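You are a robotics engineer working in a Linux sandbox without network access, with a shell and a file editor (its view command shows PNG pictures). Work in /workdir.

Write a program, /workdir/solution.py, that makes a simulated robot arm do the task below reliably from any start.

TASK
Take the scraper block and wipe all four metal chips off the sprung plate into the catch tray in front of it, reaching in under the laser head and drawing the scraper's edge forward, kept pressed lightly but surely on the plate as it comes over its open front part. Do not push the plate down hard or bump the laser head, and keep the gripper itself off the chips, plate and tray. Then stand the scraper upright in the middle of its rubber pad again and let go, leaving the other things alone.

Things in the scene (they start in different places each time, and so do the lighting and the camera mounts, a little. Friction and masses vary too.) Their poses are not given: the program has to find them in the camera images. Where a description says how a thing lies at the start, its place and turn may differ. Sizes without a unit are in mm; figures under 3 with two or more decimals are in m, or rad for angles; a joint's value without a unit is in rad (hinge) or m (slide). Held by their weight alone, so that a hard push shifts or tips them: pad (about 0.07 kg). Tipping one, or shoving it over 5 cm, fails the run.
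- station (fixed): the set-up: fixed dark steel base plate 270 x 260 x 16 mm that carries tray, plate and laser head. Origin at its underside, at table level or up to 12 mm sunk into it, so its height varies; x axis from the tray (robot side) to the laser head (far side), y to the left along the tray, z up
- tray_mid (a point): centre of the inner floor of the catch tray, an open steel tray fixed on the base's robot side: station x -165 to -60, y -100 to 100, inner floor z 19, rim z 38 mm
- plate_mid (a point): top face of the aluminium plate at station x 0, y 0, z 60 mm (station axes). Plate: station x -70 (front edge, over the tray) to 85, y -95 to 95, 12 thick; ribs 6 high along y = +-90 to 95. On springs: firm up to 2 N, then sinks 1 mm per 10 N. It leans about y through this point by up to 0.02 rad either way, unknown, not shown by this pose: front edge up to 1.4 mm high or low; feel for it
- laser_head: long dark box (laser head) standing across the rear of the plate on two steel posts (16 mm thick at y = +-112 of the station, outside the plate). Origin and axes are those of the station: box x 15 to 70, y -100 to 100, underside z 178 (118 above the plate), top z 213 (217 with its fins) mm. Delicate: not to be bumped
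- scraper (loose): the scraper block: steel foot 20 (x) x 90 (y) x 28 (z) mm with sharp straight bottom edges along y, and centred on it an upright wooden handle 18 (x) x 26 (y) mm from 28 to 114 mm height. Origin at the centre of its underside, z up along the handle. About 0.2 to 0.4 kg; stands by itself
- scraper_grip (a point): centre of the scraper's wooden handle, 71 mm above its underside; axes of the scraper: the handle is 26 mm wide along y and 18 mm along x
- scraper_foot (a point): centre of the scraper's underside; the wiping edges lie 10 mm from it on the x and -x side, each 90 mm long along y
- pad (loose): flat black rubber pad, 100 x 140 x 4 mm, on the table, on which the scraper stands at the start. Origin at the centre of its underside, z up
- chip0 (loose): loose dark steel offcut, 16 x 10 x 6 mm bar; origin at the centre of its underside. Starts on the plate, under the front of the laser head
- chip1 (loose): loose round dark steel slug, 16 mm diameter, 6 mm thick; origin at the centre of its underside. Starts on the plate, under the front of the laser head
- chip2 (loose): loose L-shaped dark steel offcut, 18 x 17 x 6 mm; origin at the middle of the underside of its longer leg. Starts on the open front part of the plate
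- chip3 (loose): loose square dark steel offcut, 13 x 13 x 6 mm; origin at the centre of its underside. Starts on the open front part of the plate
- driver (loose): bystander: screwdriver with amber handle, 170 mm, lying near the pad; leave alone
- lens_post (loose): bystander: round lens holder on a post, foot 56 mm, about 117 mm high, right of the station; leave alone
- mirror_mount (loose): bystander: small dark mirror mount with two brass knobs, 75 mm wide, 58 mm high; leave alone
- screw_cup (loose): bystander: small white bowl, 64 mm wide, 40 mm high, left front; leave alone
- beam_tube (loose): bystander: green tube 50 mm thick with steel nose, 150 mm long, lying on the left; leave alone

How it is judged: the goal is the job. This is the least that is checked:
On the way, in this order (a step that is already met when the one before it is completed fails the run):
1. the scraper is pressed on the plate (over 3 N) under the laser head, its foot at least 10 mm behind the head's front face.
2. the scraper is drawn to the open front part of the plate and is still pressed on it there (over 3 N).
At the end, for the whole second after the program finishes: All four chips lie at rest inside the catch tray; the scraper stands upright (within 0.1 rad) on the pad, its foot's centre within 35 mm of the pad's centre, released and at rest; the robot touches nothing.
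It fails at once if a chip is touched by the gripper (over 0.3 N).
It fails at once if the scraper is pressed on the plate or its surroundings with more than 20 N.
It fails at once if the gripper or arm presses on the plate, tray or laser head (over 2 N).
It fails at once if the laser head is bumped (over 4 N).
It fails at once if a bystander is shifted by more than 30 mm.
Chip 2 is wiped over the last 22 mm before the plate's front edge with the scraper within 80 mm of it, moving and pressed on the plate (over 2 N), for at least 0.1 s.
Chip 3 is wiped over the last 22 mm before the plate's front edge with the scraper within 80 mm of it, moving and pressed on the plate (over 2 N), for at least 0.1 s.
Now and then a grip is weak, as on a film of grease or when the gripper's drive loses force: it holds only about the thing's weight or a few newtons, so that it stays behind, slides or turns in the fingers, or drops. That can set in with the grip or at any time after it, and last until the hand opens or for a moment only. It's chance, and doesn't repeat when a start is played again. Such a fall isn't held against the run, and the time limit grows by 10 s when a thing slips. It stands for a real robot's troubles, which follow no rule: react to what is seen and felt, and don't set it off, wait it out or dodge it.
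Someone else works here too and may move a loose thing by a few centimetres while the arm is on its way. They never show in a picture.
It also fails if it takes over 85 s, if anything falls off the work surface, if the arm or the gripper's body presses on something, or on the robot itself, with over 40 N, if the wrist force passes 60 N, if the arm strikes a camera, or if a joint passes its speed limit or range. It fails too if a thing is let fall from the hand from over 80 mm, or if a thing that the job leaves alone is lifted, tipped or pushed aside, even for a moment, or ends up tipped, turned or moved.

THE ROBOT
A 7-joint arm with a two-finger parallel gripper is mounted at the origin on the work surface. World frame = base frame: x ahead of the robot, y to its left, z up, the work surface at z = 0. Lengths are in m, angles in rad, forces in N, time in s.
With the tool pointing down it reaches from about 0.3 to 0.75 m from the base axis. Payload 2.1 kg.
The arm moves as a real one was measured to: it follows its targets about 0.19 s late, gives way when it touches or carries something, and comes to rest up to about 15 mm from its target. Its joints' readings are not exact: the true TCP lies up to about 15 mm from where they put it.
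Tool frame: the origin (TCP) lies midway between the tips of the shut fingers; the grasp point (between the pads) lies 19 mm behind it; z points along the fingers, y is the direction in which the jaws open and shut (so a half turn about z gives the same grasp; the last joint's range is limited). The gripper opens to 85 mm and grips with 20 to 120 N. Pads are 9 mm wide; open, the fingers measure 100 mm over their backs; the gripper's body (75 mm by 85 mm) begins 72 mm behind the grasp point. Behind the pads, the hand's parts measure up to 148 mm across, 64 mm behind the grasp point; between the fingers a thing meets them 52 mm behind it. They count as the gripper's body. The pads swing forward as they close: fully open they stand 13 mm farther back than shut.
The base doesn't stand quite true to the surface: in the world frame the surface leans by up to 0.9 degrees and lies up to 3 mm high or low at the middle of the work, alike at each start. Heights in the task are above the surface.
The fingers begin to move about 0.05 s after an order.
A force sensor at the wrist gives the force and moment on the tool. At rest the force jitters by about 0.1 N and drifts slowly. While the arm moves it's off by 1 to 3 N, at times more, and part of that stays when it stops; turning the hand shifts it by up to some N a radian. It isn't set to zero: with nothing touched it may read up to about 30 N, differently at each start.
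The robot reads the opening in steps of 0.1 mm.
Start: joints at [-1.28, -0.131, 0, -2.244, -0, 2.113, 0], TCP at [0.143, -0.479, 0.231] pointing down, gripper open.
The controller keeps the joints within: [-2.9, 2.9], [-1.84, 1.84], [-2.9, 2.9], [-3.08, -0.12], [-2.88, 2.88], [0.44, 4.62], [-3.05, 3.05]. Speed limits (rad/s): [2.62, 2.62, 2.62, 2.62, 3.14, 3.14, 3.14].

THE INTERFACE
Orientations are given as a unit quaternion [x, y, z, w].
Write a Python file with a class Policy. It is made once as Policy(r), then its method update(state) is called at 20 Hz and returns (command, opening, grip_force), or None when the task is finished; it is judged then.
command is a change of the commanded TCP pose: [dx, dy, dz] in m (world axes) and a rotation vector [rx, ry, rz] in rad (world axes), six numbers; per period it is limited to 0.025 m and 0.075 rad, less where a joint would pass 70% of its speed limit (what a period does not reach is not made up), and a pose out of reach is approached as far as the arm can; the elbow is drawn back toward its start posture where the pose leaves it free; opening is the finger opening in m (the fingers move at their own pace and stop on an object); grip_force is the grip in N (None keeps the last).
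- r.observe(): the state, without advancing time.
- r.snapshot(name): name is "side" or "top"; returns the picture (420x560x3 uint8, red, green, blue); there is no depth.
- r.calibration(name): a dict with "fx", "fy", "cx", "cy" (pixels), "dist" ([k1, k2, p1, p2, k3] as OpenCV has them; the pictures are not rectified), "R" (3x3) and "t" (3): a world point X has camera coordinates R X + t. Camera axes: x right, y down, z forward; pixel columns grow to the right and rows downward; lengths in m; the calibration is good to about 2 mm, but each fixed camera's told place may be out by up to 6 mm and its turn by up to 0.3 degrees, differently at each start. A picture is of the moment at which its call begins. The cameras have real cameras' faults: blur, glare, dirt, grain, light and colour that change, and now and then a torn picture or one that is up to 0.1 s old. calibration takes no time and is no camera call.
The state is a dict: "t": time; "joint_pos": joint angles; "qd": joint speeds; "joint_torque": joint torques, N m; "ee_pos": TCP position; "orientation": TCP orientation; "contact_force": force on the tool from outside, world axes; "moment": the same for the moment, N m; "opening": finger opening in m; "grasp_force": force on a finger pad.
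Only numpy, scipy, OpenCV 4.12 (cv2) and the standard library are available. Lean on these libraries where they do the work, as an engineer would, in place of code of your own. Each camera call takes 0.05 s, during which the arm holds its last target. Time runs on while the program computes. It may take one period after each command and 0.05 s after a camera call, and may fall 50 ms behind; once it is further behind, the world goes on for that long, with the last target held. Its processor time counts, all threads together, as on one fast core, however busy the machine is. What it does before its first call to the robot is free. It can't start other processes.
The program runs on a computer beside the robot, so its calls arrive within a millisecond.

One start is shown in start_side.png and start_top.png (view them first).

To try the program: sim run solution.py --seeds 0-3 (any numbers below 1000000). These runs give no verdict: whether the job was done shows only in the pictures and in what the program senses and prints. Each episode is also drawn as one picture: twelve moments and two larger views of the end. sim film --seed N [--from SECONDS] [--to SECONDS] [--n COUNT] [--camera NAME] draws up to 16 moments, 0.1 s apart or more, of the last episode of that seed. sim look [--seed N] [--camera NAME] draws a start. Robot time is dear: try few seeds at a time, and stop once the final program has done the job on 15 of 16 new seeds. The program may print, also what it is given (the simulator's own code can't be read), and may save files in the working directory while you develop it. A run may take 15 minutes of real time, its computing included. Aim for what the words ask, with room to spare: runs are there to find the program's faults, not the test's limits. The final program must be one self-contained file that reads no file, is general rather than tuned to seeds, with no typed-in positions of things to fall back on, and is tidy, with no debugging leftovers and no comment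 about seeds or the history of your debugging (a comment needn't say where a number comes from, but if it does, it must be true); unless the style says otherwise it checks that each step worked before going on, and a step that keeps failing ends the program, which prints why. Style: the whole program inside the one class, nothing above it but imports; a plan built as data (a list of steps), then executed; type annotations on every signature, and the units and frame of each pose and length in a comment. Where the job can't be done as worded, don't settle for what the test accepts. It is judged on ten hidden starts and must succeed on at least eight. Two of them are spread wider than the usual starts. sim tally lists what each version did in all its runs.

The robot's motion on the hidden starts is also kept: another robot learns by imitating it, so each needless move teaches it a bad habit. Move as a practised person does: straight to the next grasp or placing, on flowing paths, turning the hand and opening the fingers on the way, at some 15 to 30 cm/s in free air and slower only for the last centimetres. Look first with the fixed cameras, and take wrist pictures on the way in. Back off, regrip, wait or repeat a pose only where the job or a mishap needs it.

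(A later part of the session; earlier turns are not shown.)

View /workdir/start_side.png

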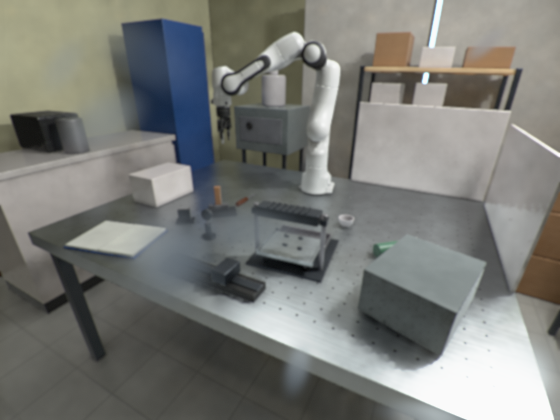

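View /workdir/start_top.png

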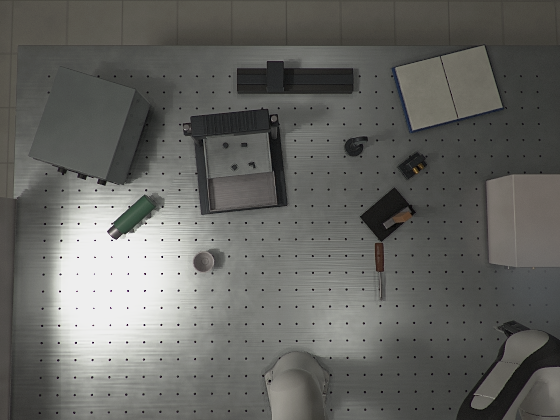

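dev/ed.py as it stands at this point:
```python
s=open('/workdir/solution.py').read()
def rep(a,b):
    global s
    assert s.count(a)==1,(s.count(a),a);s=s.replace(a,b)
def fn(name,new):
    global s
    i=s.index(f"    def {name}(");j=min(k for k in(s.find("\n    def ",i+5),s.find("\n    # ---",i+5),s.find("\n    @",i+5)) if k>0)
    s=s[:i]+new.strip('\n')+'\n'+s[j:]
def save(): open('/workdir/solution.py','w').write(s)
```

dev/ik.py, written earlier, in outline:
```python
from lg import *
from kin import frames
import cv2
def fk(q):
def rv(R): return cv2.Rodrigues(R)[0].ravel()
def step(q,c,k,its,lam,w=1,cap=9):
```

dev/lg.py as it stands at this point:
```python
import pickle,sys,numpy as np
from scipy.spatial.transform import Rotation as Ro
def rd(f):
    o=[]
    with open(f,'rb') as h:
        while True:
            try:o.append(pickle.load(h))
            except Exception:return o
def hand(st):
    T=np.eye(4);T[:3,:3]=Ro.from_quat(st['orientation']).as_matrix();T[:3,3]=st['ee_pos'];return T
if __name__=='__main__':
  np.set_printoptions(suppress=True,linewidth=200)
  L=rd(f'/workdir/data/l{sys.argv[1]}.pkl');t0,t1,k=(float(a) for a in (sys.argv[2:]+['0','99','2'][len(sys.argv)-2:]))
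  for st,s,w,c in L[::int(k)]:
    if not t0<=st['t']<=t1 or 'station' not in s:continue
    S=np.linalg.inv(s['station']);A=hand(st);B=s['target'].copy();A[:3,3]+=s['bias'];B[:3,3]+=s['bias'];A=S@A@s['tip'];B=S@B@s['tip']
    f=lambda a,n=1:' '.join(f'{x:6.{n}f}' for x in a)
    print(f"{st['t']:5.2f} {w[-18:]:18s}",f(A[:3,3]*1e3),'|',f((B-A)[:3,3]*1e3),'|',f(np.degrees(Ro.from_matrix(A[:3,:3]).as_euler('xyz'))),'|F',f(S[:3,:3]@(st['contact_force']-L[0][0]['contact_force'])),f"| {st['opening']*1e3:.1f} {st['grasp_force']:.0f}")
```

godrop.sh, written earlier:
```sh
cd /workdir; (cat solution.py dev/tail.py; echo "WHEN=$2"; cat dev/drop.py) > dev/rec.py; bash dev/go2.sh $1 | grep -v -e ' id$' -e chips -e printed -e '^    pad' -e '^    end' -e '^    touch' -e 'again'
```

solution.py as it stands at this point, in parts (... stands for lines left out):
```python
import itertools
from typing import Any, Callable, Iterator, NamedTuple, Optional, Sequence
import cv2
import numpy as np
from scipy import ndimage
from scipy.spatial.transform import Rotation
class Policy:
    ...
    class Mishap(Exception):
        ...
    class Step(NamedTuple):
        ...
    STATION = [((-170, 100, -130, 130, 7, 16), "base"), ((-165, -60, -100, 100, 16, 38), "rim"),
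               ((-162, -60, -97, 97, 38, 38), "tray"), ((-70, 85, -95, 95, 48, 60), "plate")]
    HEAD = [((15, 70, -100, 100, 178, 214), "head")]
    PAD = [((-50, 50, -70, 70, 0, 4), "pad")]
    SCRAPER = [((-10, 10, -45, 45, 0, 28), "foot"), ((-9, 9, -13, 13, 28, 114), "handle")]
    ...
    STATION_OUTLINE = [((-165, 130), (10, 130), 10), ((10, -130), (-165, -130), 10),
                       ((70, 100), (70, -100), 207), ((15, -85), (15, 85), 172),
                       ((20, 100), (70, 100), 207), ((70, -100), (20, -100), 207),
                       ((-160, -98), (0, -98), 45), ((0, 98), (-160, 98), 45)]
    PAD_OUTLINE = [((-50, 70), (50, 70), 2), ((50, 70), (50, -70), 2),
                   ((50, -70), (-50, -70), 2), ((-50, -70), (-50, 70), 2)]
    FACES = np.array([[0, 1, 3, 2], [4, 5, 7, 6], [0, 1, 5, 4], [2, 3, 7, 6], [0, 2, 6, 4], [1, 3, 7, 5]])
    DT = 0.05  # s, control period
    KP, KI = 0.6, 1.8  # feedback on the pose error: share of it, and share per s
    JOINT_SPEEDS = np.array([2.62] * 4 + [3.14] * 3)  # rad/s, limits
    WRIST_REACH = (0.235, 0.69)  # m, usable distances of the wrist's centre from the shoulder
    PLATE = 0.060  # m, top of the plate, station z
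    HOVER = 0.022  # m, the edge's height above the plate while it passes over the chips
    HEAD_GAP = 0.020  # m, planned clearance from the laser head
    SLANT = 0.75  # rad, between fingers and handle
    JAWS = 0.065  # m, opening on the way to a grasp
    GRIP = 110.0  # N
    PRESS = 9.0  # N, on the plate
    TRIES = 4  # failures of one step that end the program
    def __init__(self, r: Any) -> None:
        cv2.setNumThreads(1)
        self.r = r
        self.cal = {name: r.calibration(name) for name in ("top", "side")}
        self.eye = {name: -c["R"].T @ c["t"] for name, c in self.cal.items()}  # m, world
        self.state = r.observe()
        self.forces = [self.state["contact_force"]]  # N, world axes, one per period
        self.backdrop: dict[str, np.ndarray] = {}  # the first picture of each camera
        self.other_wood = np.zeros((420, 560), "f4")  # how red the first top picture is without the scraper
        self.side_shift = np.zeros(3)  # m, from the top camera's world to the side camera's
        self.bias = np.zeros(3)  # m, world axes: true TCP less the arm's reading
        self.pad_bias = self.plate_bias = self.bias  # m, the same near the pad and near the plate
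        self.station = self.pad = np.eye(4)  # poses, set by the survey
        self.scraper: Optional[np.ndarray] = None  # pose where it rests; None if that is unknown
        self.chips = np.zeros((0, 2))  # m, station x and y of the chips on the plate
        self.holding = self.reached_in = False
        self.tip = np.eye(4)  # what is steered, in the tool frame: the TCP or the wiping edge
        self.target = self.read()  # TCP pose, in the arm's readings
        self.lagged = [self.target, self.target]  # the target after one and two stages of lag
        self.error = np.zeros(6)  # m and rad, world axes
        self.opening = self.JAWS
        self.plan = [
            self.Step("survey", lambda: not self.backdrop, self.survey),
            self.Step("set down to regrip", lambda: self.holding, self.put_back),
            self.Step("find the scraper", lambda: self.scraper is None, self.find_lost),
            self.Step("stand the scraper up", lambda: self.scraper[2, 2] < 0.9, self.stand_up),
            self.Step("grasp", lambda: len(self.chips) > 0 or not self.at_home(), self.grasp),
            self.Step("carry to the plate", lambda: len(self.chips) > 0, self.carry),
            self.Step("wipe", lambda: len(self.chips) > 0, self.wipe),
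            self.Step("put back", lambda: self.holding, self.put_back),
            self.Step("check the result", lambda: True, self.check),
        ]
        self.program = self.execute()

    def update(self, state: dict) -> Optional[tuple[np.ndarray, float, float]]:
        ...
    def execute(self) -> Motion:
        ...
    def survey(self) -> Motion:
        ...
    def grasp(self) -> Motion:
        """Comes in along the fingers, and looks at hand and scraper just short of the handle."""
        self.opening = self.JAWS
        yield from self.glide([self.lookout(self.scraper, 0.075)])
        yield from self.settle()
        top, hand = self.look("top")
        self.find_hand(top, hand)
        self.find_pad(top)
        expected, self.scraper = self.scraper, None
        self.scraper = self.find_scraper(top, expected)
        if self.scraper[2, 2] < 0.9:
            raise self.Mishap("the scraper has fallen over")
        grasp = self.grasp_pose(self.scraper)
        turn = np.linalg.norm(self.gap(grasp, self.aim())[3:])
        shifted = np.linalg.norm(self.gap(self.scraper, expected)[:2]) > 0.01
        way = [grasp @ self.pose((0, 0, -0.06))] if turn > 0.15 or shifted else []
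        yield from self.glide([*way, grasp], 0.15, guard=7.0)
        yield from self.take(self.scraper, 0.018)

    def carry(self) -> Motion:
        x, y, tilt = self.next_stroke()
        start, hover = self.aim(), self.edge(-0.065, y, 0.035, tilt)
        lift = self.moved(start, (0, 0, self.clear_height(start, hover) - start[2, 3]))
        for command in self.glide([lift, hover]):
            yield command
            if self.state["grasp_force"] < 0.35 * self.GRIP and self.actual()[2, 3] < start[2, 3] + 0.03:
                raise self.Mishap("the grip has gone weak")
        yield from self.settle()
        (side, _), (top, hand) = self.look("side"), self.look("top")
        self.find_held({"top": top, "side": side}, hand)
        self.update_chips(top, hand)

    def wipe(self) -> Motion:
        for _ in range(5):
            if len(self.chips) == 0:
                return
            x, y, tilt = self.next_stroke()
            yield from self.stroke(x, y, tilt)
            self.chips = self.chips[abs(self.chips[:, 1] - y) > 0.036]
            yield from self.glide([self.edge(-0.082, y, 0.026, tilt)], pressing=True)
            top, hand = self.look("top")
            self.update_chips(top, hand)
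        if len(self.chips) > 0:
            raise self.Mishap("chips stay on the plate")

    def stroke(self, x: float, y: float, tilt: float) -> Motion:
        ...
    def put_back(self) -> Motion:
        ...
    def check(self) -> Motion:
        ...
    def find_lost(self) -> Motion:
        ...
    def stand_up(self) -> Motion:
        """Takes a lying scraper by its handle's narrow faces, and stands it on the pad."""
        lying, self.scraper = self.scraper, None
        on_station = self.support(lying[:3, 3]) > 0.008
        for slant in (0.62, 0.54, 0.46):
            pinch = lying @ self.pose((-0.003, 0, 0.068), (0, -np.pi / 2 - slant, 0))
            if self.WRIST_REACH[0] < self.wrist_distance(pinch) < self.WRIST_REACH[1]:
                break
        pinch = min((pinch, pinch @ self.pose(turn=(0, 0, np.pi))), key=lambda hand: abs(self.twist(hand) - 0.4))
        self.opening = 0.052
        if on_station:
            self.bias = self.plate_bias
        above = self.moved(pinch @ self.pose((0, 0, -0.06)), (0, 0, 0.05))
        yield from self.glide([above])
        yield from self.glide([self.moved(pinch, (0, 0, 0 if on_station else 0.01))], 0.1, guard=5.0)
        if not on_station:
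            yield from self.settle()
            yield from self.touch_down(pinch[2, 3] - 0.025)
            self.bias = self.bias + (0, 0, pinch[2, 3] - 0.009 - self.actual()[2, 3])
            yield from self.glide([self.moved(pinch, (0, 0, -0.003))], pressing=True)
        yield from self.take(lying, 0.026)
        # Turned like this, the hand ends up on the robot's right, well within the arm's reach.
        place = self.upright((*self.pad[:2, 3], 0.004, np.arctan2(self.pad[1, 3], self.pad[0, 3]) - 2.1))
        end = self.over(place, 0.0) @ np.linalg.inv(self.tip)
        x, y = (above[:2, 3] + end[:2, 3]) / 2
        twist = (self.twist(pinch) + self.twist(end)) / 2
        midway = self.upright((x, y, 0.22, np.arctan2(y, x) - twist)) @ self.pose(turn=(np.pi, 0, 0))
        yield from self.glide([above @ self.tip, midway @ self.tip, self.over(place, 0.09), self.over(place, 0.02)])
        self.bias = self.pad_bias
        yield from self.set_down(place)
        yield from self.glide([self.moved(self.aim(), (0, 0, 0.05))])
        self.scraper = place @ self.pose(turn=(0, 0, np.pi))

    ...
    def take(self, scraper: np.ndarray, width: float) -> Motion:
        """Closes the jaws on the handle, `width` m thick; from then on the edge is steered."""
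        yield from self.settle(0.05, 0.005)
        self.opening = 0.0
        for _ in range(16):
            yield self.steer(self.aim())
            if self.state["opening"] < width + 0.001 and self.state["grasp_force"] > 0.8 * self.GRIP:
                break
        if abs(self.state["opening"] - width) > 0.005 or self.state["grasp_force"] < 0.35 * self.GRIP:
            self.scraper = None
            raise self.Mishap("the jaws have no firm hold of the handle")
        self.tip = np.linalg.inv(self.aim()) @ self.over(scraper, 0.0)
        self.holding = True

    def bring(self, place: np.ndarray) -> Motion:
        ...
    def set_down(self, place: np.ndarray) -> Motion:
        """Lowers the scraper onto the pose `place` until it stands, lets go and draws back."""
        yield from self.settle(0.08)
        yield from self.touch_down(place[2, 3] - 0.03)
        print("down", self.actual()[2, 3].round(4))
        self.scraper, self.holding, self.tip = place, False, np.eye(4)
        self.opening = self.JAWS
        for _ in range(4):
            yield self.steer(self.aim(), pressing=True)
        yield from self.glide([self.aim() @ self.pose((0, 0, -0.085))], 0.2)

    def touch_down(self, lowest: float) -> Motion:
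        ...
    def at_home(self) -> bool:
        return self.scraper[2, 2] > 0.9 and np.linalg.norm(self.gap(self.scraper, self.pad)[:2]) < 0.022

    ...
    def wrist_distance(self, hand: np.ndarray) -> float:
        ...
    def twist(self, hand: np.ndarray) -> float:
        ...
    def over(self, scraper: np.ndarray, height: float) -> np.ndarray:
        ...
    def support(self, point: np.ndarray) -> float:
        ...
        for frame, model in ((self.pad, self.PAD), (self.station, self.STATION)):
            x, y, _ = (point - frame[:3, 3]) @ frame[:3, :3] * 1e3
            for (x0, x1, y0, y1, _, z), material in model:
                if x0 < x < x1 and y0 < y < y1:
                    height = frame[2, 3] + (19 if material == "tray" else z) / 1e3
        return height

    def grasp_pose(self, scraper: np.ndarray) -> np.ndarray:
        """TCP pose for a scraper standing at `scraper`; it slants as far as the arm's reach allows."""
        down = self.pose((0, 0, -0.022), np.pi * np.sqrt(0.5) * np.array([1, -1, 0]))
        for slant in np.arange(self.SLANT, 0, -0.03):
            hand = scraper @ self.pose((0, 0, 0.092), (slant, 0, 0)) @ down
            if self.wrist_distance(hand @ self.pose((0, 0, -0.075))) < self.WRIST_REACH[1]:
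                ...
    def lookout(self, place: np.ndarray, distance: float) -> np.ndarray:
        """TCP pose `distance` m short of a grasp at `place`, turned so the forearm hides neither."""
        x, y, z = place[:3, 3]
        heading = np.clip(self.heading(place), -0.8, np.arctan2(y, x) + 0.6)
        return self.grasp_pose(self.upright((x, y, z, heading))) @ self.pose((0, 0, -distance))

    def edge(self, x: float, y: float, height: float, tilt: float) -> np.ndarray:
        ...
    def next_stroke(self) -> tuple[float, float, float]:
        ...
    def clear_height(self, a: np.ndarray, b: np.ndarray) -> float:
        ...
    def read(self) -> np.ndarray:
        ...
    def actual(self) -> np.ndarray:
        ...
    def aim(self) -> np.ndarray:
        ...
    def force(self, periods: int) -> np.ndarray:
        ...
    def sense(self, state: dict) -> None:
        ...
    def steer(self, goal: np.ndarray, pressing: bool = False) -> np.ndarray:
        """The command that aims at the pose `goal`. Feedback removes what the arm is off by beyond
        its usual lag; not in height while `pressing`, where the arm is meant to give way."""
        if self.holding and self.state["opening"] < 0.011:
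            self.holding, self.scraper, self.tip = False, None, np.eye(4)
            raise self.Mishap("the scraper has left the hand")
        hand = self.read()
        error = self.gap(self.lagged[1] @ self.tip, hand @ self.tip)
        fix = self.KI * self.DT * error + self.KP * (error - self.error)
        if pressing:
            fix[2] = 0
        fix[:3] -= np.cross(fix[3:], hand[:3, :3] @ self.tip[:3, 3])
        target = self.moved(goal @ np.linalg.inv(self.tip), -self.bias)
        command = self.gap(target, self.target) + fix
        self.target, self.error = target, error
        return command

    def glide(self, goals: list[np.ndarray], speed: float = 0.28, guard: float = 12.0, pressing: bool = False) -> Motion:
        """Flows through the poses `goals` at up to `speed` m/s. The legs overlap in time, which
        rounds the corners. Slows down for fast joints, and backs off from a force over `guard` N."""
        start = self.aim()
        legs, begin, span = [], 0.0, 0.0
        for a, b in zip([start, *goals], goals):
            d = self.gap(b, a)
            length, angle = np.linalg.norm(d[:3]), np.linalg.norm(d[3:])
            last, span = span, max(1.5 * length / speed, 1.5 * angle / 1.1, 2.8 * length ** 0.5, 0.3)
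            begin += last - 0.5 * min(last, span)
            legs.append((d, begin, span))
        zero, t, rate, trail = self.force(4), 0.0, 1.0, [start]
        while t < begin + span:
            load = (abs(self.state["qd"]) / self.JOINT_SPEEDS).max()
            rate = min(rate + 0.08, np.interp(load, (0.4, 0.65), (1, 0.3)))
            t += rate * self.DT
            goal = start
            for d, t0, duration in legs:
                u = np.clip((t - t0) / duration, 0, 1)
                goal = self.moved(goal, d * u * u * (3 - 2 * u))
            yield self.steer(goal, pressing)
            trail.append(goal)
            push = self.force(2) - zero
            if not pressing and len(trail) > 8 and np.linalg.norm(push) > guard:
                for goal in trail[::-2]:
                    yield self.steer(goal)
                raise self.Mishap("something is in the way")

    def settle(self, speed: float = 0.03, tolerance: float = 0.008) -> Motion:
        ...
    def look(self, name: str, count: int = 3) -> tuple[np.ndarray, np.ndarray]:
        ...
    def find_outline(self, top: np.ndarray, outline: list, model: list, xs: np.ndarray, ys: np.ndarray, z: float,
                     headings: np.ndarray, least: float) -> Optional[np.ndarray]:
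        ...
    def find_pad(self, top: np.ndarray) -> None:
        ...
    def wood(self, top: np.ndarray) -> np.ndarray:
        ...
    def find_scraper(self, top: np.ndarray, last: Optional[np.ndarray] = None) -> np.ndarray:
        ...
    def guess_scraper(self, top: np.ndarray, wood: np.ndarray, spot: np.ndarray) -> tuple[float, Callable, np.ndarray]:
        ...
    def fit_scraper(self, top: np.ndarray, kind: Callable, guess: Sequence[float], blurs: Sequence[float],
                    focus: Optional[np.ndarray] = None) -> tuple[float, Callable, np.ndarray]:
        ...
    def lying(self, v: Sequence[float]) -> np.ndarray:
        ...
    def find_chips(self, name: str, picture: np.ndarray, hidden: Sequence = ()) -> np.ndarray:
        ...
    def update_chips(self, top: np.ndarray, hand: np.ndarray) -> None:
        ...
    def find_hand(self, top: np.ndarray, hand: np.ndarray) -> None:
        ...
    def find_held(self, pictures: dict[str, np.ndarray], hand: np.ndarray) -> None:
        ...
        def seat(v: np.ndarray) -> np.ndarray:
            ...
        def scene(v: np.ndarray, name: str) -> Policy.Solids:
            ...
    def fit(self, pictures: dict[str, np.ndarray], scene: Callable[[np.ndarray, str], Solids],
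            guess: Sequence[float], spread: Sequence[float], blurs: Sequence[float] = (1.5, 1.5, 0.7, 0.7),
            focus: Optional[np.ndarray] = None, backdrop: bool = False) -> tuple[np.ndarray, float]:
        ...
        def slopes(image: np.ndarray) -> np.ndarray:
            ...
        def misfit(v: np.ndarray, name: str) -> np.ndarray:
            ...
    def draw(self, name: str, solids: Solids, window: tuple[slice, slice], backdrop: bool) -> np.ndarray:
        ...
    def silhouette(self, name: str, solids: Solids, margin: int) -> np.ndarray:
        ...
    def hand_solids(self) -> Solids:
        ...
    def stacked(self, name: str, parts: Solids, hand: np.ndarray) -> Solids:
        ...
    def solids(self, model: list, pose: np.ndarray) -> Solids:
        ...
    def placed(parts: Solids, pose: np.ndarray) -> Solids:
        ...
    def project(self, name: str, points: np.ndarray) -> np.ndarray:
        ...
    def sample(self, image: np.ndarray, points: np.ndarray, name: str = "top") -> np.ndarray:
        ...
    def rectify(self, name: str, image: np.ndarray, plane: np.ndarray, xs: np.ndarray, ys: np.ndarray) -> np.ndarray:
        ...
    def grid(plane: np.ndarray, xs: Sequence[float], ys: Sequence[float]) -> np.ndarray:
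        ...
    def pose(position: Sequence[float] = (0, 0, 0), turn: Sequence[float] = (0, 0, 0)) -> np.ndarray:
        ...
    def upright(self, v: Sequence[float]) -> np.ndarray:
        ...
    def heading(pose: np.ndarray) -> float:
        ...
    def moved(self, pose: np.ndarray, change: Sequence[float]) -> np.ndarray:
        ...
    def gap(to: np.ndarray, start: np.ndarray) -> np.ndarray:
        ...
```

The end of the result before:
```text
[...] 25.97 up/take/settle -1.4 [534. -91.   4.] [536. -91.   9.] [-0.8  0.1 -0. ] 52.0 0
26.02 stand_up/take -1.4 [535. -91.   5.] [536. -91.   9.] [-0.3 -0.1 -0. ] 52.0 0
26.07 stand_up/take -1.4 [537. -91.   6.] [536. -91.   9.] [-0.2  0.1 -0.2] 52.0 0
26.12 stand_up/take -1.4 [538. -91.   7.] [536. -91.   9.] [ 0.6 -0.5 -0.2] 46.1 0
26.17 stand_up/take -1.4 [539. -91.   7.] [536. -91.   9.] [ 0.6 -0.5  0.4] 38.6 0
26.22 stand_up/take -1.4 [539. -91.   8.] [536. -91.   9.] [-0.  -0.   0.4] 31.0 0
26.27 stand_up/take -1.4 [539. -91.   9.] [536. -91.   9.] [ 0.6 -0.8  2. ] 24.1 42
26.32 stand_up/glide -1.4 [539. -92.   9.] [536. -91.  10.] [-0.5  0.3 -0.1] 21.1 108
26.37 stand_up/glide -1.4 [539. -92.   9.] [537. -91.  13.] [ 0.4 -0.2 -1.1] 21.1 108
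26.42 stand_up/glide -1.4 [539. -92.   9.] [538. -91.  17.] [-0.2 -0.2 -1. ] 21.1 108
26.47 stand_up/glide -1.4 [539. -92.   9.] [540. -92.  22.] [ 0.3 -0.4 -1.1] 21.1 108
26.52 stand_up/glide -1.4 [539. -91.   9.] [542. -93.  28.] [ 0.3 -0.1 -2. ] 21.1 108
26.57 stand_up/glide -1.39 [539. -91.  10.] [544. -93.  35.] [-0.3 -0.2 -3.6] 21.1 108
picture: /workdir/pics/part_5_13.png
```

```bash
cd /workdir/dev; cp ../solution.py old_v9.py; OMP_NUM_THREADS=1 python3 - <<'E'
from ed import *
rep('''            self.Step("set down to regrip", lambda: self.holding, self.put_back),
            self.Step("find the scraper", lambda: self.scraper is None, self.find_lost),
            self.Step("stand the scraper up", lambda: self.scraper[2, 2] < 0.9, self.stand_up),
''','''            self.Step("set down to regrip", lambda: self.holding and not self.fallen(), self.put_back),
            self.Step("find the scraper", lambda: self.scraper is None, self.find_lost),
            self.Step("pick up the fallen scraper", lambda: self.fallen() and not self.holding, self.pick_up),
            self.Step("stand it up", self.fallen, self.stand_up),
''')
fn('stand_up','''
    def pick_up(self) -> Motion:
        """Takes a lying scraper by its handle's narrow faces. On the table it feels for the height first."""
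        lying, pinch = self.scraper, self.pinch_pose(self.scraper)
        on_station = self.support(lying[:3, 3]) > 0.008
        self.scraper, self.opening = None, 0.052
        self.bias = self.plate_bias if on_station else self.pad_bias
        above = self.moved(pinch @ self.pose((0, 0, -0.03)), (0, 0, 0.07))
        yield from self.glide([self.moved(self.aim(), (0, 0, 0.03)), self.moved(above, (0, 0, 0.06)), above], 0.22)
        yield from self.glide([self.moved(pinch, (0, 0, 0.003 if on_station else 0.008))], 0.12, guard=5.0)
        if not on_station:
            yield from self.settle()
            yield from self.touch_down(pinch[2, 3] - 0.025)
            self.bias = self.bias + (0, 0, pinch[2, 3] - 0.009 - self.actual()[2, 3])
            yield from self.glide([self.moved(pinch, (0, 0, -0.003))], pressing=True)
        yield from self.take(lying, 0.026)

    def stand_up(self) -> Motion:
        """Turns the pinched scraper upright over the pad, so that the hand ends up on the robot's side."""
        place = self.upright((*self.pad[:2, 3], 0.004, np.arctan2(self.pad[1, 3], self.pad[0, 3]) - 2.3))
        lift = self.moved(self.aim(), (0, 0, 0.15 - self.aim()[2, 3]))
        first, last = (edge @ np.linalg.inv(self.tip) for edge in (lift, self.over(place, 0.0)))
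        x, y = (first[:2, 3] + last[:2, 3]) / 2
        twist = (self.twist(first) + self.twist(last)) / 2
        midway = self.upright((x, y, 0.21, np.arctan2(y, x) - twist)) @ self.pose(turn=(np.pi, 0, 0))
        self.bias = self.pad_bias
        yield from self.glide([lift, midway @ self.tip, self.over(place, 0.09), self.over(place, 0.015)], 0.17)
        yield from self.set_down(place)
        self.scraper = place @ self.pose(turn=(0, 0, np.pi))
        yield from self.glide([self.moved(self.aim(), (0, 0, 0.08))])
''')
rep('''        if abs(self.state["opening"] - width) > 0.005 or self.state["grasp_force"] < 0.35 * self.GRIP:
            self.scraper = None
''','''        if not -0.008 < self.state["opening"] - width < 0.003 or self.weak():
            self.scraper = None
''')
rep('''        self.holding = True
''','''        self.scraper, self.holding = scraper, True
''')
rep('''            if self.state["grasp_force"] < 0.35 * self.GRIP and self.actual()''','''            if self.weak() and self.actual()''')
rep('''        return self.scraper[2, 2] > 0.9 and np.linalg.norm(self.gap(self.scraper, self.pad)[:2]) < 0.022
''','''        return not self.fallen() and np.linalg.norm(self.gap(self.scraper, self.pad)[:2]) < 0.022

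    def fallen(self) -> bool:
        return self.scraper[2, 2] < 0.9

    def weak(self) -> bool:
        return self.state["grasp_force"] < 0.35 * self.GRIP
''')
rep('''        if self.scraper[2, 2] < 0.9:
            raise self.Mishap("the scraper has fallen over")''','''        if self.fallen():
            raise self.Mishap("the scraper has fallen over")''')
fn('grasp_pose','''
    def grasp_pose(self, scraper: np.ndarray, distance: float = 0.0) -> np.ndarray:
        """TCP pose `distance` m short of the grasp on a scraper standing at `scraper`. It slants as far
        as the arm's reach allows."""
        down = self.pose((0, 0, -0.022), np.pi * np.sqrt(0.5) * np.array([1, -1, 0]))
        for slant in np.arange(self.SLANT, 0, -0.03):
            hand = scraper @ self.pose((0, 0, 0.092), (slant, 0, 0)) @ down
            if self.wrist_distance(hand @ self.pose((0, 0, -max(distance, 0.075)))) < self.WRIST_REACH[1]:
                break
        return hand @ self.pose((0, 0, -distance))

    def pinch_pose(self, lying: np.ndarray) -> np.ndarray:
        """TCP pose for a scraper lying at `lying`. The hand leans toward the handle's end, as far as
        reach and the station allow, which keeps it off the table once the scraper is upright."""
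        # Tool frame: points on the hand's axis, and the radius of the hand and wrist about each.
        backs, radii = np.array([0.08, 0.11, 0.15, 0.2, 0.25, 0.3]), np.array([0.045] * 3 + [0.06] * 3)
        boxes = np.array([box for box, _ in self.STATION + self.HEAD]) / 1e3
        for slant in np.arange(0.62, 0.1, -0.04):
            hand = lying @ self.pose((-0.003, 0, 0.068), (0, -np.pi / 2 - slant, 0))
            local = np.linalg.inv(self.station) @ hand
            axis = (local[:3, 3] - backs[:, None] * local[:3, 2])[:, None]
            room = np.linalg.norm(axis - np.clip(axis, boxes[:, ::2], boxes[:, 1::2]), axis=2).min(axis=1)
            reach = self.wrist_distance(self.moved(hand, (0, 0, 0.1)))
            if (room > radii).all() and self.WRIST_REACH[0] < reach < self.WRIST_REACH[1]:
                return min((hand, hand @ self.pose(turn=(0, 0, np.pi))), key=lambda h: abs(self.twist(h) - 0.4))
        raise self.Mishap("it lies where the hand cannot reach it safely")
''')
rep('''        return self.grasp_pose(self.upright((x, y, z, heading))) @ self.pose((0, 0, -distance))''','''        return self.grasp_pose(self.upright((x, y, z, heading)), distance)''')
rep('''max(1.5 * length / speed, 1.5 * angle / 1.1, 2.8''','''max(1.5 * length / speed, 0.38 * angle / speed, 2.8''')
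rep('''        fix = self.KI''','''        if np.linalg.norm(error[:3]) > 0.08:
            self.target, self.lagged, self.error = hand, [hand, hand], np.zeros(6)
            raise self.Mishap("the arm does not follow")
        fix = self.KI''')
save()
E
cat > fake.py <<'E'
import sys,importlib,numpy as np
sys.path.insert(0,'/workdir')
from ik import *
from solution import Policy
from multiprocessing import Pool
L=rd('/workdir/data/p12.pkl');CAL=L[0][-1]
class R:
    def __init__(s,q): s.qc=q.copy();s.q1=q.copy();s.q=q.copy();s.qd=0*q;s.t=0;s.o=.065;s.F=np.zeros(3);s.g=0
    def calibration(s,n): return CAL[n]
    def observe(s):
        T=fk(s.q)[0];return dict(t=s.t,joint_pos=s.q,qd=s.qd,ee_pos=T[:3,3],orientation=Ro.from_matrix(T[:3,:3]).as_quat(),contact_force=s.F,opening=s.o,grasp_force=s.g)
    def go(s,c):
        c=c.copy();c[:3]/=max(1,np.linalg.norm(c[:3])/.025);c[3:]/=max(1,np.linalg.norm(c[3:])/.075)
        s.qc,k=step(s.qc,c,.03,1,.005);q=s.q.copy()
        for _ in range(2): s.q1+=.215*(s.qc-s.q1);s.q=s.q+.215*(s.q1-s.q)
        s.qd=(s.q-q)/.05;s.t+=.05;return k
def run(seed):
    g=np.random.default_rng(seed);u=lambda c,h:c+h*g.uniform(-1,1)
    r=R(Q0);p=Policy(r);p.station=p.upright((u(.62,.05),u(.13,.1),-.006,u(0,.2)));p.pad=p.upright((u(.47,.08),u(-.25,.1),0,u(0,.5)))
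    f=g.uniform(0,.6);xy=p.pad[:2,3]*(1-f)+f*(p.station@(-.06,0,0,1))[:2]+g.uniform(-.07,.07,2);a=u(0,np.pi)
    ly=p.lying((*xy,0,a));M={}
    def play(name,gen):
        m=M[name]=[0,0,0,0,r.t,9]
        for c in gen:
            k=r.go(c);r.F=np.zeros(3)
            w=gen.gi_yieldfrom
            while w.gi_yieldfrom is not None: w=w.gi_yieldfrom
            if w.gi_code.co_name=='touch_down' and p.actual()[2,3]<.003:r.F=np.array([0,0,8.])
            r.o=max(p.opening,.022);r.g=110*(p.opening==0);p.sense(r.observe())
            m[0]=max(m[0],(abs(r.qd)/VM).max());m[1]=max(m[1],np.linalg.norm(p.error[:3]));m[2]=max(m[2],((r.q>HI-.05)|(r.q<LO+.03)).any());m[3]=max(m[3],r.q[3]+3)
        m[4]=r.t-m[4]
    def gl(w): yield from p.glide(w);yield from p.settle()
    try:
        play('look',gl([p.lookout(p.pad,.18)]));p.scraper=ly
        play('pick',p.pick_up());play('stand',p.stand_up());play('grasp',gl([p.lookout(p.scraper,.075),p.grasp_pose(p.scraper)]))
        return seed,'ok',np.round((*xy,a),2),M,r.q
    except p.Mishap as e: return seed,str(e),np.round((*xy,a),2),M,r.q
if __name__=='__main__':
    np.set_printoptions(suppress=True,linewidth=220,precision=2)
    with Pool(4) as P: O=P.map(run,range(100))
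    for s,e,x,M,q in O:
        A=np.array(list(M.values()),float)
        if e!='ok' or A[:,1].max()>.015 or A[:,2].any() or A[:,3].max()>2.4: print(s,e[:20],x,'v',A[:,0],'err',A[:,1]*1e3,'lim',A[:,2],'q4',A[:,3]-3,q)
    print(np.mean([np.array(list(M.values()),float) for s,e,x,M,q in O if e=='ok'],0))
E
OMP_NUM_THREADS=1 python3 fake.py | grep -v down
```

```text
10 ok [ 0.54 -0.13  2.87] v [0.23 0.24 0.7  0.32] err [ 0.83  0.46 31.35  1.16] lim [0. 0. 0. 0.] q4 [-1.83 -1.82 -2.32 -1.77] [-0.69  0.54 -0.06 -1.79  0.38  1.64  0.36]
13 ok [ 0.42 -0.08  3.05] v [0.41 0.7  0.7  0.34] err [ 1.09 14.1  24.57  1.06] lim [0. 0. 0. 0.] q4 [-1.12 -1.08 -2.39 -1.47] [-1.    0.73  0.2  -1.49  0.26  1.56  0.5 ]
22 ok [ 0.57 -0.15  0.35] v [0.33 0.2  0.44 0.46] err [0.83 0.73 1.84 0.98] lim [0. 0. 0. 0.] q4 [-1.1  -0.57 -1.28 -1.39] [-0.75  0.76  0.11 -1.42  0.31  1.53  0.49]
58 ok [ 0.39 -0.11  2.67] v [0.21 0.68 0.7  0.27] err [ 0.72  6.19 19.7   0.68] lim [0. 0. 0. 0.] q4 [-2.04 -2.02 -2.53 -1.87] [-0.78  0.49  0.19 -1.89  0.28  1.71  0.42]
67 ok [ 0.44 -0.24  2.59] v [0.24 0.38 0.55 0.32] err [ 0.81  1.96 22.21  1.03] lim [0. 0. 0. 0.] q4 [-1.52 -1.5  -2.36 -1.73] [-0.82  0.58  0.15 -1.74  0.29  1.65  0.44]
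99 ok [ 0.56 -0.17  0.69] v [0.31 0.43 0.4  0.46] err [ 0.74 13.41  1.56  1.04] lim [0. 0. 0. 0.] q4 [-1.06 -0.47 -1.57 -1.21] [-0.62  0.77  0.1  -1.37  0.27  1.6   0.52]
[[0.29 0.   0.   1.6  2.07 9.  ]
 [0.33 0.   0.   1.69 5.77 9.  ]
 [0.44 0.   0.   0.96 8.12 9.  ]
 [0.39 0.   0.   1.45 3.   9.  ]]
```

```bash
cd /workdir/dev; python3 - <<'E'
from ed import *
rep('''            x, y, tilt = self.next_stroke()
            yield from self.stroke''','''            if self.weak():
                raise self.Mishap("the grip has gone weak")
            x, y, tilt = self.next_stroke()
            yield from self.stroke''')
save()
E
cd ..; bash dev/godrop.sh 12-14 "[('carry',.7),('carry',1.2),('put_back',1.3)]"
```

```text
seed 12: ran (28.86 s, 1.06 s of it while the program computed)
  peaks (forces smoothed over 0.04 s; joint_speed as a share of its limit): {'wrist_N': 6.94, 'joint_speed': 0.43}
    scraper upright [ 0.4554 -0.1787  0.0037 -0.1153]
    inject ('put_back', 1.3)
    hand [ 0.0004  0.0088 -0.0021] 0.79
    held [-0.0019  0.0054 -0.0001  0.0027  0.0016  0.0093] 0.68
    18.6 s, put back: the scraper has left the hand
    hand [ 0.0012  0.008  -0.0048] 0.75
        [ 0.466 -0.084  0.   ] [0.71, 0.7, 0.68, 0.78, 0.79, 0.71, 0.7, 0.71, 0.67, 0.77]
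    scraper upright [ 0.4634 -0.0849  0.     -0.109 ]
    hand [ 0.0001  0.0077 -0.0076] 0.76
    down 0.003
    Done: the plate is clear and the scraper stands on its pad.
seed 13: ran (46.17 s, 1.72 s of it while the program computed)
  peaks (forces smoothed over 0.04 s; joint_speed as a share of its limit): {'wrist_N': 7.62, 'joint_speed': 0.51}
    scraper upright [ 0.4446 -0.261   0.0037 -0.2386]
    inject ('carry', 1.2)
    hand [ 0.0052  0.0061 -0.0007] 0.77
    6.0 s, carry to the plate: the scraper has left the hand
    hand [ 0.0053  0.0055 -0.    ] 0.58
        [ 0.586 -0.116  0.   ] [0.57, 0.55, 0.55, 0.55, 0.55, 0.57, 0.57, 0.57, 0.69, 0.58]
    scraper lying [ 0.5827 -0.1181 -0.     -0.6291]
    down 0.0028
    hand [ 0.0057  0.0062 -0.001 ] 0.72
    held [0.0029 0.0066 0.0021 0.0024 0.0016 0.0243] 0.52
    down 0.0055
    Done: the plate is clear and the scraper stands on its pad.
seed 14: ran (47.33 s, 1.32 s of it while the program computed)
  peaks (forces smoothed over 0.04 s; joint_speed as a share of its limit): {'wrist_N': 7.41, 'joint_speed': 0.52}
    scraper upright [ 0.5229 -0.3438  0.004   0.5026]
    inject ('carry', 0.7)
    hand [0.0004 0.0103 0.    ] 0.72
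    6.7 s, carry to the plate: the scraper has left the hand
    hand [ 0.0002  0.01   -0.001 ] 0.62
        [ 0.614 -0.3    0.   ] [0.21, 0.19, 0.18, 0.16, 0.18, 0.18, 0.17, 0.18, 0.38, 0.3]
    scraper lying [ 6.278e-01 -3.169e-01  1.000e-04  3.925e-01]
    down 0.0032
    hand [ 0.0006  0.0085 -0.004 ] 0.73
    held [-0.0031  0.0075 -0.0036  0.0042  0.0005  0.0067] 0.56
    down 0.0059
    Done: the plate is clear and the scraper stands on its pad.
seed 12 drawn, picture: /workdir/pics/film_64_12.png
seed 13 drawn, picture: /workdir/pics/film_64_13.png
seed 14 drawn, picture: /workdir/pics/film_64_14.png
3 run
```

View /workdir/pics/film_64_14.png

```bash
cd /workdir; sim tally | tail -3; cd dev; OMP_NUM_THREADS=1 python3 - <<'E'
from lg import *
for s in (12,13,14):
    L=rd(f'../data/l{s}.pkl');last=None
    o=[]
    for st,sn,w,c in L:
        if w.split('/')[0]!=last: last=w.split('/')[0];o.append(f"{st['t']:.1f} {last}")
    print(s,o)
E
```

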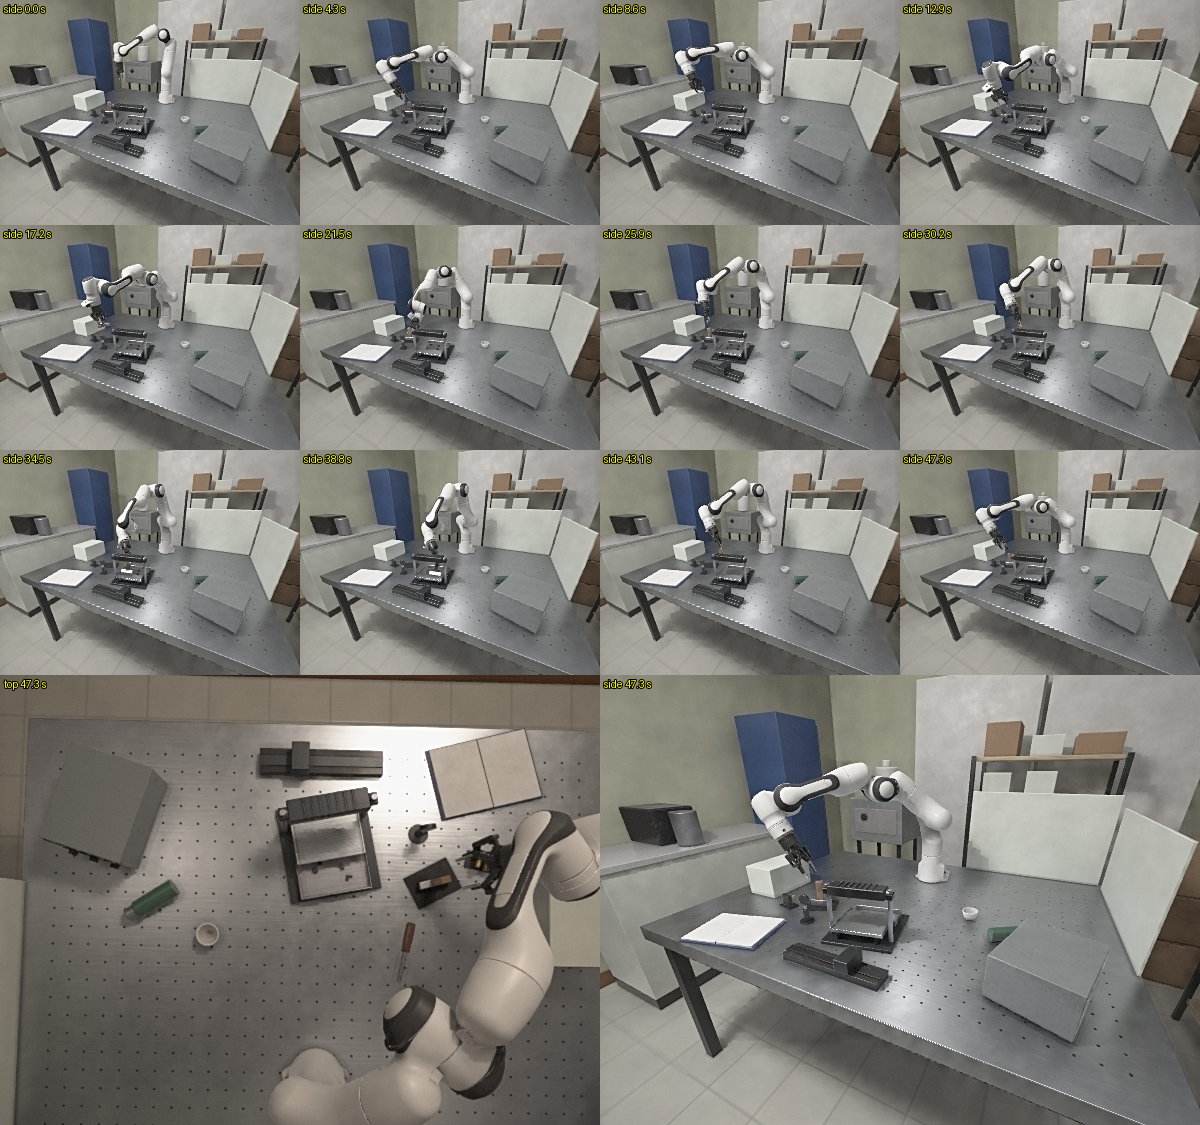

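```text
version 9, dev/rec.py: 4 runs, on seeds 12-15; peak wrist force 42 N, highest fall 55 mm, largest shift of a thing to be left alone 20 mm
version 10, dev/rec.py: 3 runs, on seeds 12-14; peak wrist force 8 N, highest fall 56 mm, largest shift of a thing to be left alone 11 mm
The program as it stands hasn't run.
12 ['0.0 survey', '0.8 grasp', '4.5 carry', '6.6 wipe', '16.8 put_back', '18.6 find_lost', '20.1 grasp', '23.6 put_back', '27.3 check', '27.4 ']
13 ['0.0 survey', '0.7 grasp', '4.3 carry', '6.0 find_lost', '8.5 pick_up', '15.0 stand_up', '22.3 grasp', '27.5 carry', '30.0 wipe', '39.9 put_back', '44.7 check', '44.7 ']
14 ['0.0 survey', '0.8 grasp', '5.6 carry', '6.7 find_lost', '8.4 pick_up', '15.9 stand_up', '23.5 grasp', '28.8 carry', '31.1 wipe', '41.6 put_back', '45.8 check', '45.9 ']
```

```bash
cd /workdir; cat > dev/drop.py <<'E'

_Rb = Policy
class Policy(_Rb):
    def update(s, st):
        o=super().update(st)
        if not hasattr(s,'_when'):
            s._when=WHEN[int(abs(s.cal['top']['t'][0])*1e6)%len(WHEN)];s._t0=None;s._end=False;print('inject',s._when)
        if s._t0 is None and s._where().startswith(s._when[0]): s._t0=st['t']+s._when[1]
        if o is not None and s._t0 is not None and s._t0<=st['t']:
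            if len(s._when)==2:
                if st['t']<s._t0+.3: o=(o[0],.024,o[2])
            else:
                s._end|=o[1]>0
                if not s._end:
                    s._o=getattr(s,'_o',.0172)+min(max(st['grasp_force']-s._when[2],-3),3)*1e-5
                    o=(o[0],s._o,o[2])
                    st['grasp_force']=110.
        return o
E
bash dev/godrop.sh 16-18 "[('wipe',1.0,4)]"; cd dev; python3 lg.py 16 6.5 13 5
```

```text
seed 16: ran (56.28 s, 4.22 s of it while the program computed)
  peaks (forces smoothed over 0.04 s; joint_speed as a share of its limit): {'wrist_N': 9.94, 'joint_speed': 0.55}
    scraper upright [ 0.4926 -0.3449  0.0039  0.2276]
    inject ('wipe', 1.0, 4)
    hand [-0.0022 -0.0005 -0.0003] 0.75
    held [-0.0046  0.0005  0.0002  0.0039  0.0013  0.0027] 0.58
    12.3 s, wipe: the grip has gone weak
    down -0.0275
    hand [-0.0021 -0.0009 -0.0024] 0.78
        [ 0.498 -0.148  0.   ] [0.46, 0.39, 0.39, 0.44, 0.57, 0.53, 0.38, 0.44, 0.6, 0.57]
    scraper lying [ 0.5072 -0.1559  0.      1.6665]
    19.1 s, grasp: the scraper has fallen over
    26.6 s, pick up the fallen scraper: the jaws have no firm hold of the handle
    hand [-0.0023  0.0001 -0.0031] 0.54
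        [ 0.498 -0.12   0.   ] [0.42, 0.44, 0.42, 0.47, 0.51, 0.51, 0.44, 0.41, 0.55, 0.6]
    scraper lying [ 0.5055 -0.1566 -0.      1.6207]
    35.9 s, pick up the fallen scraper: the jaws have no firm hold of the handle
    hand [-0.0023 -0.0004 -0.004 ] 0.54
        [ 0.498 -0.152  0.   ] [0.48, 0.43, 0.42, 0.47, 0.57, 0.52, 0.4, 0.47, 0.58, 0.52]
    scraper lying [ 0.5056 -0.1576 -0.      1.6201]
    45.3 s, pick up the fallen scraper: the jaws have no firm hold of the handle
    hand [-0.0022 -0.0008 -0.0046] 0.54
        [ 0.498 -0.148  0.   ] [0.47, 0.41, 0.42, 0.46, 0.57, 0.52, 0.37, 0.45, 0.58, 0.52]
    scraper lying [ 0.5062 -0.1578 -0.      1.6166]
    55.0 s, pick up the fallen scraper: the jaws have no firm hold of the handle
    Giving up: 'pick up the fallen scraper' keeps failing.
seed 17: ran (55.23 s, 3.48 s of it while the program computed)
  peaks (forces smoothed over 0.04 s; joint_speed as a share of its limit): {'wrist_N': 8.31, 'joint_speed': 0.53}
    scraper upright [ 0.3837 -0.3106  0.0039 -0.075 ]
    inject ('wipe', 1.0, 4)
    hand [-0.0029  0.0111 -0.0003] 0.72
    held [-0.0054  0.0111 -0.0019  0.0056 -0.0015  0.0067] 0.55
    12.4 s, wipe: the grip has gone weak
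    down -0.0286
    hand [-0.0027  0.0108 -0.0008] 0.73
        [ 0.426 -0.072  0.   ] [0.04, 0.04, 0.03, 0.09, 0.1, 0.05, 0.03, 0.03, 0.14, 0.14]
    scraper lying [ 0.4334 -0.0778  0.      4.55  ]
    19.5 s, grasp: the scraper has fallen over
    24.2 s, pick up the fallen scraper: something is in the way
    hand [-0.0019  0.0099 -0.0018] 0.7
        [ 0.426 -0.06   0.   ] [0.43, 0.43, 0.42, 0.46, 0.48, 0.46, 0.42, 0.43, 0.54, 0.53]
    scraper lying [ 0.4333 -0.0659  0.      1.4552]
    33.7 s, pick up the fallen scraper: the jaws have no firm hold of the handle
    hand [-0.0016  0.0092 -0.0028] 0.71
        [ 0.426 -0.048  0.   ] [0.43, 0.43, 0.43, 0.44, 0.44, 0.44, 0.42, 0.42, 0.53, 0.52]
    scraper lying [ 0.4307 -0.0654 -0.      1.4658]
    43.9 s, pick up the fallen scraper: the jaws have no firm hold of the handle
    hand [-0.0016  0.0096 -0.0024] 0.71
        [ 0.426 -0.036  0.   ] [0.42, 0.42, 0.42, 0.43, 0.43, 0.44, 0.43, 0.43, 0.52, 0.52]
    scraper lying [ 0.4282 -0.0647  0.      1.4893]
    53.9 s, pick up the fallen scraper: the jaws have no firm hold of the handle
    Giving up: 'pick up the fallen scraper' keeps failing.
seed 18: ran (55.44 s, 1.49 s of it while the program computed)
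  peaks (forces smoothed over 0.04 s; joint_speed as a share of its limit): {'wrist_N': 17.24, 'joint_speed': 0.54}
    scraper upright [ 0.448  -0.1545  0.0036  0.604 ]
    inject ('wipe', 1.0, 4)
    hand [ 0.0021  0.0083 -0.0031] 0.7
    held [-0.0002  0.0048  0.0064  0.004   0.0059  0.0323] 0.59
    13.4 s, wipe: the grip has gone weak
    down -0.0311
    hand [ 0.0026  0.0067 -0.0078] 0.69
        [ 0.33 -0.08  0.  ] [0.33, 0.33, 0.32, 0.32, 0.32, 0.32, 0.33, 0.33, 0.37, 0.69]
    scraper lying [ 0.3542 -0.0819  0.      3.2943]
    19.8 s, grasp: the scraper has fallen over
    down 0.0006
    hand [ 0.0025  0.0066 -0.0087] 0.73
    held [ 0.0004  0.0041 -0.0003  0.0082  0.0061  0.0288] 0.53
    down -0.0031
    Done: the plate is clear and the scraper stands on its pad.
seed 16 drawn, picture: /workdir/pics/film_67_16.png
seed 17 drawn, picture: /workdir/pics/film_67_17.png
seed 18 drawn, picture: /workdir/pics/film_67_18.png
3 run
 6.61 carry               -88.8  -88.9   94.1 |   16.1   33.3    1.0 |   -0.1  -30.9    3.0 |F    0.1   -0.0   -5.3 | 15.7 107
 6.86 carry               -81.2  -46.8   89.7 |   16.0   14.3    5.3 |    0.1  -36.5    0.9 |F    0.1    0.6   -4.9 | 15.7 106
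 7.11 carry/settle        -71.7  -33.0   94.8 |    6.7    1.0    0.2 |   -0.1  -39.6    0.0 |F    0.1    1.0   -4.5 | 15.7 106
 7.85 wipe/stroke/glide   -69.8  -34.7   93.9 |   20.5    1.2   -2.8 |   -0.2  -40.0   -0.2 |F    0.6   -0.2   -4.1 | 15.7 107
 8.10 wipe/stroke/glide   -57.5  -31.8   95.5 |   42.8   -1.0   -8.4 |   -1.3  -40.5    0.8 |F   -0.7    0.3   -5.6 | 15.7 107
 8.35 wipe/stroke/glide   -14.4  -31.6   96.0 |   32.7   -0.6  -12.6 |   -0.5  -41.2   -0.1 |F    0.5   -0.2   -4.0 | 17.4 29
 8.60 wipe/stroke/glide    18.8  -31.2   82.3 |   11.2   -0.8   -0.3 |    0.2  -40.6   -0.3 |F    1.0    1.0   -3.7 | 17.5 22
 8.85 wipe/stroke          31.1  -31.6   78.8 |   -1.1   -0.4   -3.3 |    0.3  -40.4   -0.3 |F    0.6    0.4   -3.9 | 17.7 17
 9.10 wipe/stroke          31.0  -32.7   77.3 |   -1.0    0.7  -11.8 |    0.2  -40.3   -0.3 |F    0.5    0.9   -3.5 | 17.8 11
 9.35 wipe/stroke          27.6  -31.5   67.3 |    2.4   -0.5  -11.6 |    0.2  -39.6   -0.4 |F   -0.2    0.5   -3.4 | 17.9 6
 9.60 wipe/stroke          27.3  -31.1   58.3 |    2.7   -0.9  -11.0 |   -0.0  -39.7    0.2 |F   -0.5    0.8    0.0 | 17.9 1
 9.85 wipe/stroke          32.0  -31.8   57.9 |   -2.6   -0.2  -15.4 |    0.1  -40.4   -0.0 |F   -0.7    0.3    1.8 | 17.9 3
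10.10 wipe/stroke          32.5  -31.9   57.8 |  -14.5   -0.1  -18.1 |    0.1  -40.5   -0.1 |F   -0.8    0.9    2.3 | 17.9 4
10.35 wipe/stroke          30.4  -32.1   56.0 |  -27.4    0.1  -17.4 |    0.2  -40.9   -0.3 |F    2.3    1.3    4.7 | 17.9 11
10.60 wipe/stroke          15.7  -35.2   55.7 |  -27.7    3.2  -16.3 |   -0.4  -40.9   -0.2 |F    2.4    0.5    5.6 | 18.1 11
10.85 wipe/stroke          -7.4  -35.0   55.3 |  -19.6    3.0  -15.6 |   -0.4  -40.4   -0.0 |F    1.7    0.5    5.5 | 18.2 10
11.10 wipe/stroke         -24.2  -33.9   54.8 |  -17.8    1.9  -14.8 |   -0.3  -40.3    0.0 |F    2.0   -0.2    4.4 | 18.4 9
11.35 wipe/stroke         -40.3  -33.5   54.2 |  -16.5    1.5  -14.6 |   -0.2  -40.2    0.0 |F    2.0    1.2    3.7 | 18.5 9
11.60 wipe/stroke         -56.5  -33.4   53.7 |  -10.9    1.4  -13.7 |   -0.1  -40.2   -0.0 |F    1.7    0.3    4.4 | 18.6 9
11.85 wipe/glide          -68.6  -34.1   55.3 |   -3.7    2.1   -1.1 |   -0.2  -40.0   -0.0 |F    1.8    0.1    3.2 | 18.8 10
12.10 wipe/glide          -75.9  -34.6   57.9 |   -4.1    2.6   21.6 |   -0.5  -39.9    0.2 |F   -0.2    1.4   -4.1 | 18.9 10
12.50 t_back/bring/glide  -82.6  -35.8   75.6 |    2.1    2.3   10.7 |   -0.8  -40.0    0.2 |F    0.2   -0.2   -3.4 | 19.0 8
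12.75 t_back/bring/glide  -86.0  -34.8   78.4 |   -0.1  -11.0   17.9 |   -0.8  -39.4    0.5 |F    0.6    0.3   -5.1 | 19.2 6
13.00 t_back/bring/glide  -94.8  -46.9   89.4 |   -0.1  -40.0    6.9 |   -1.3  -37.1    1.6 |F   -0.6    1.4   -4.3 | 19.2 5
```

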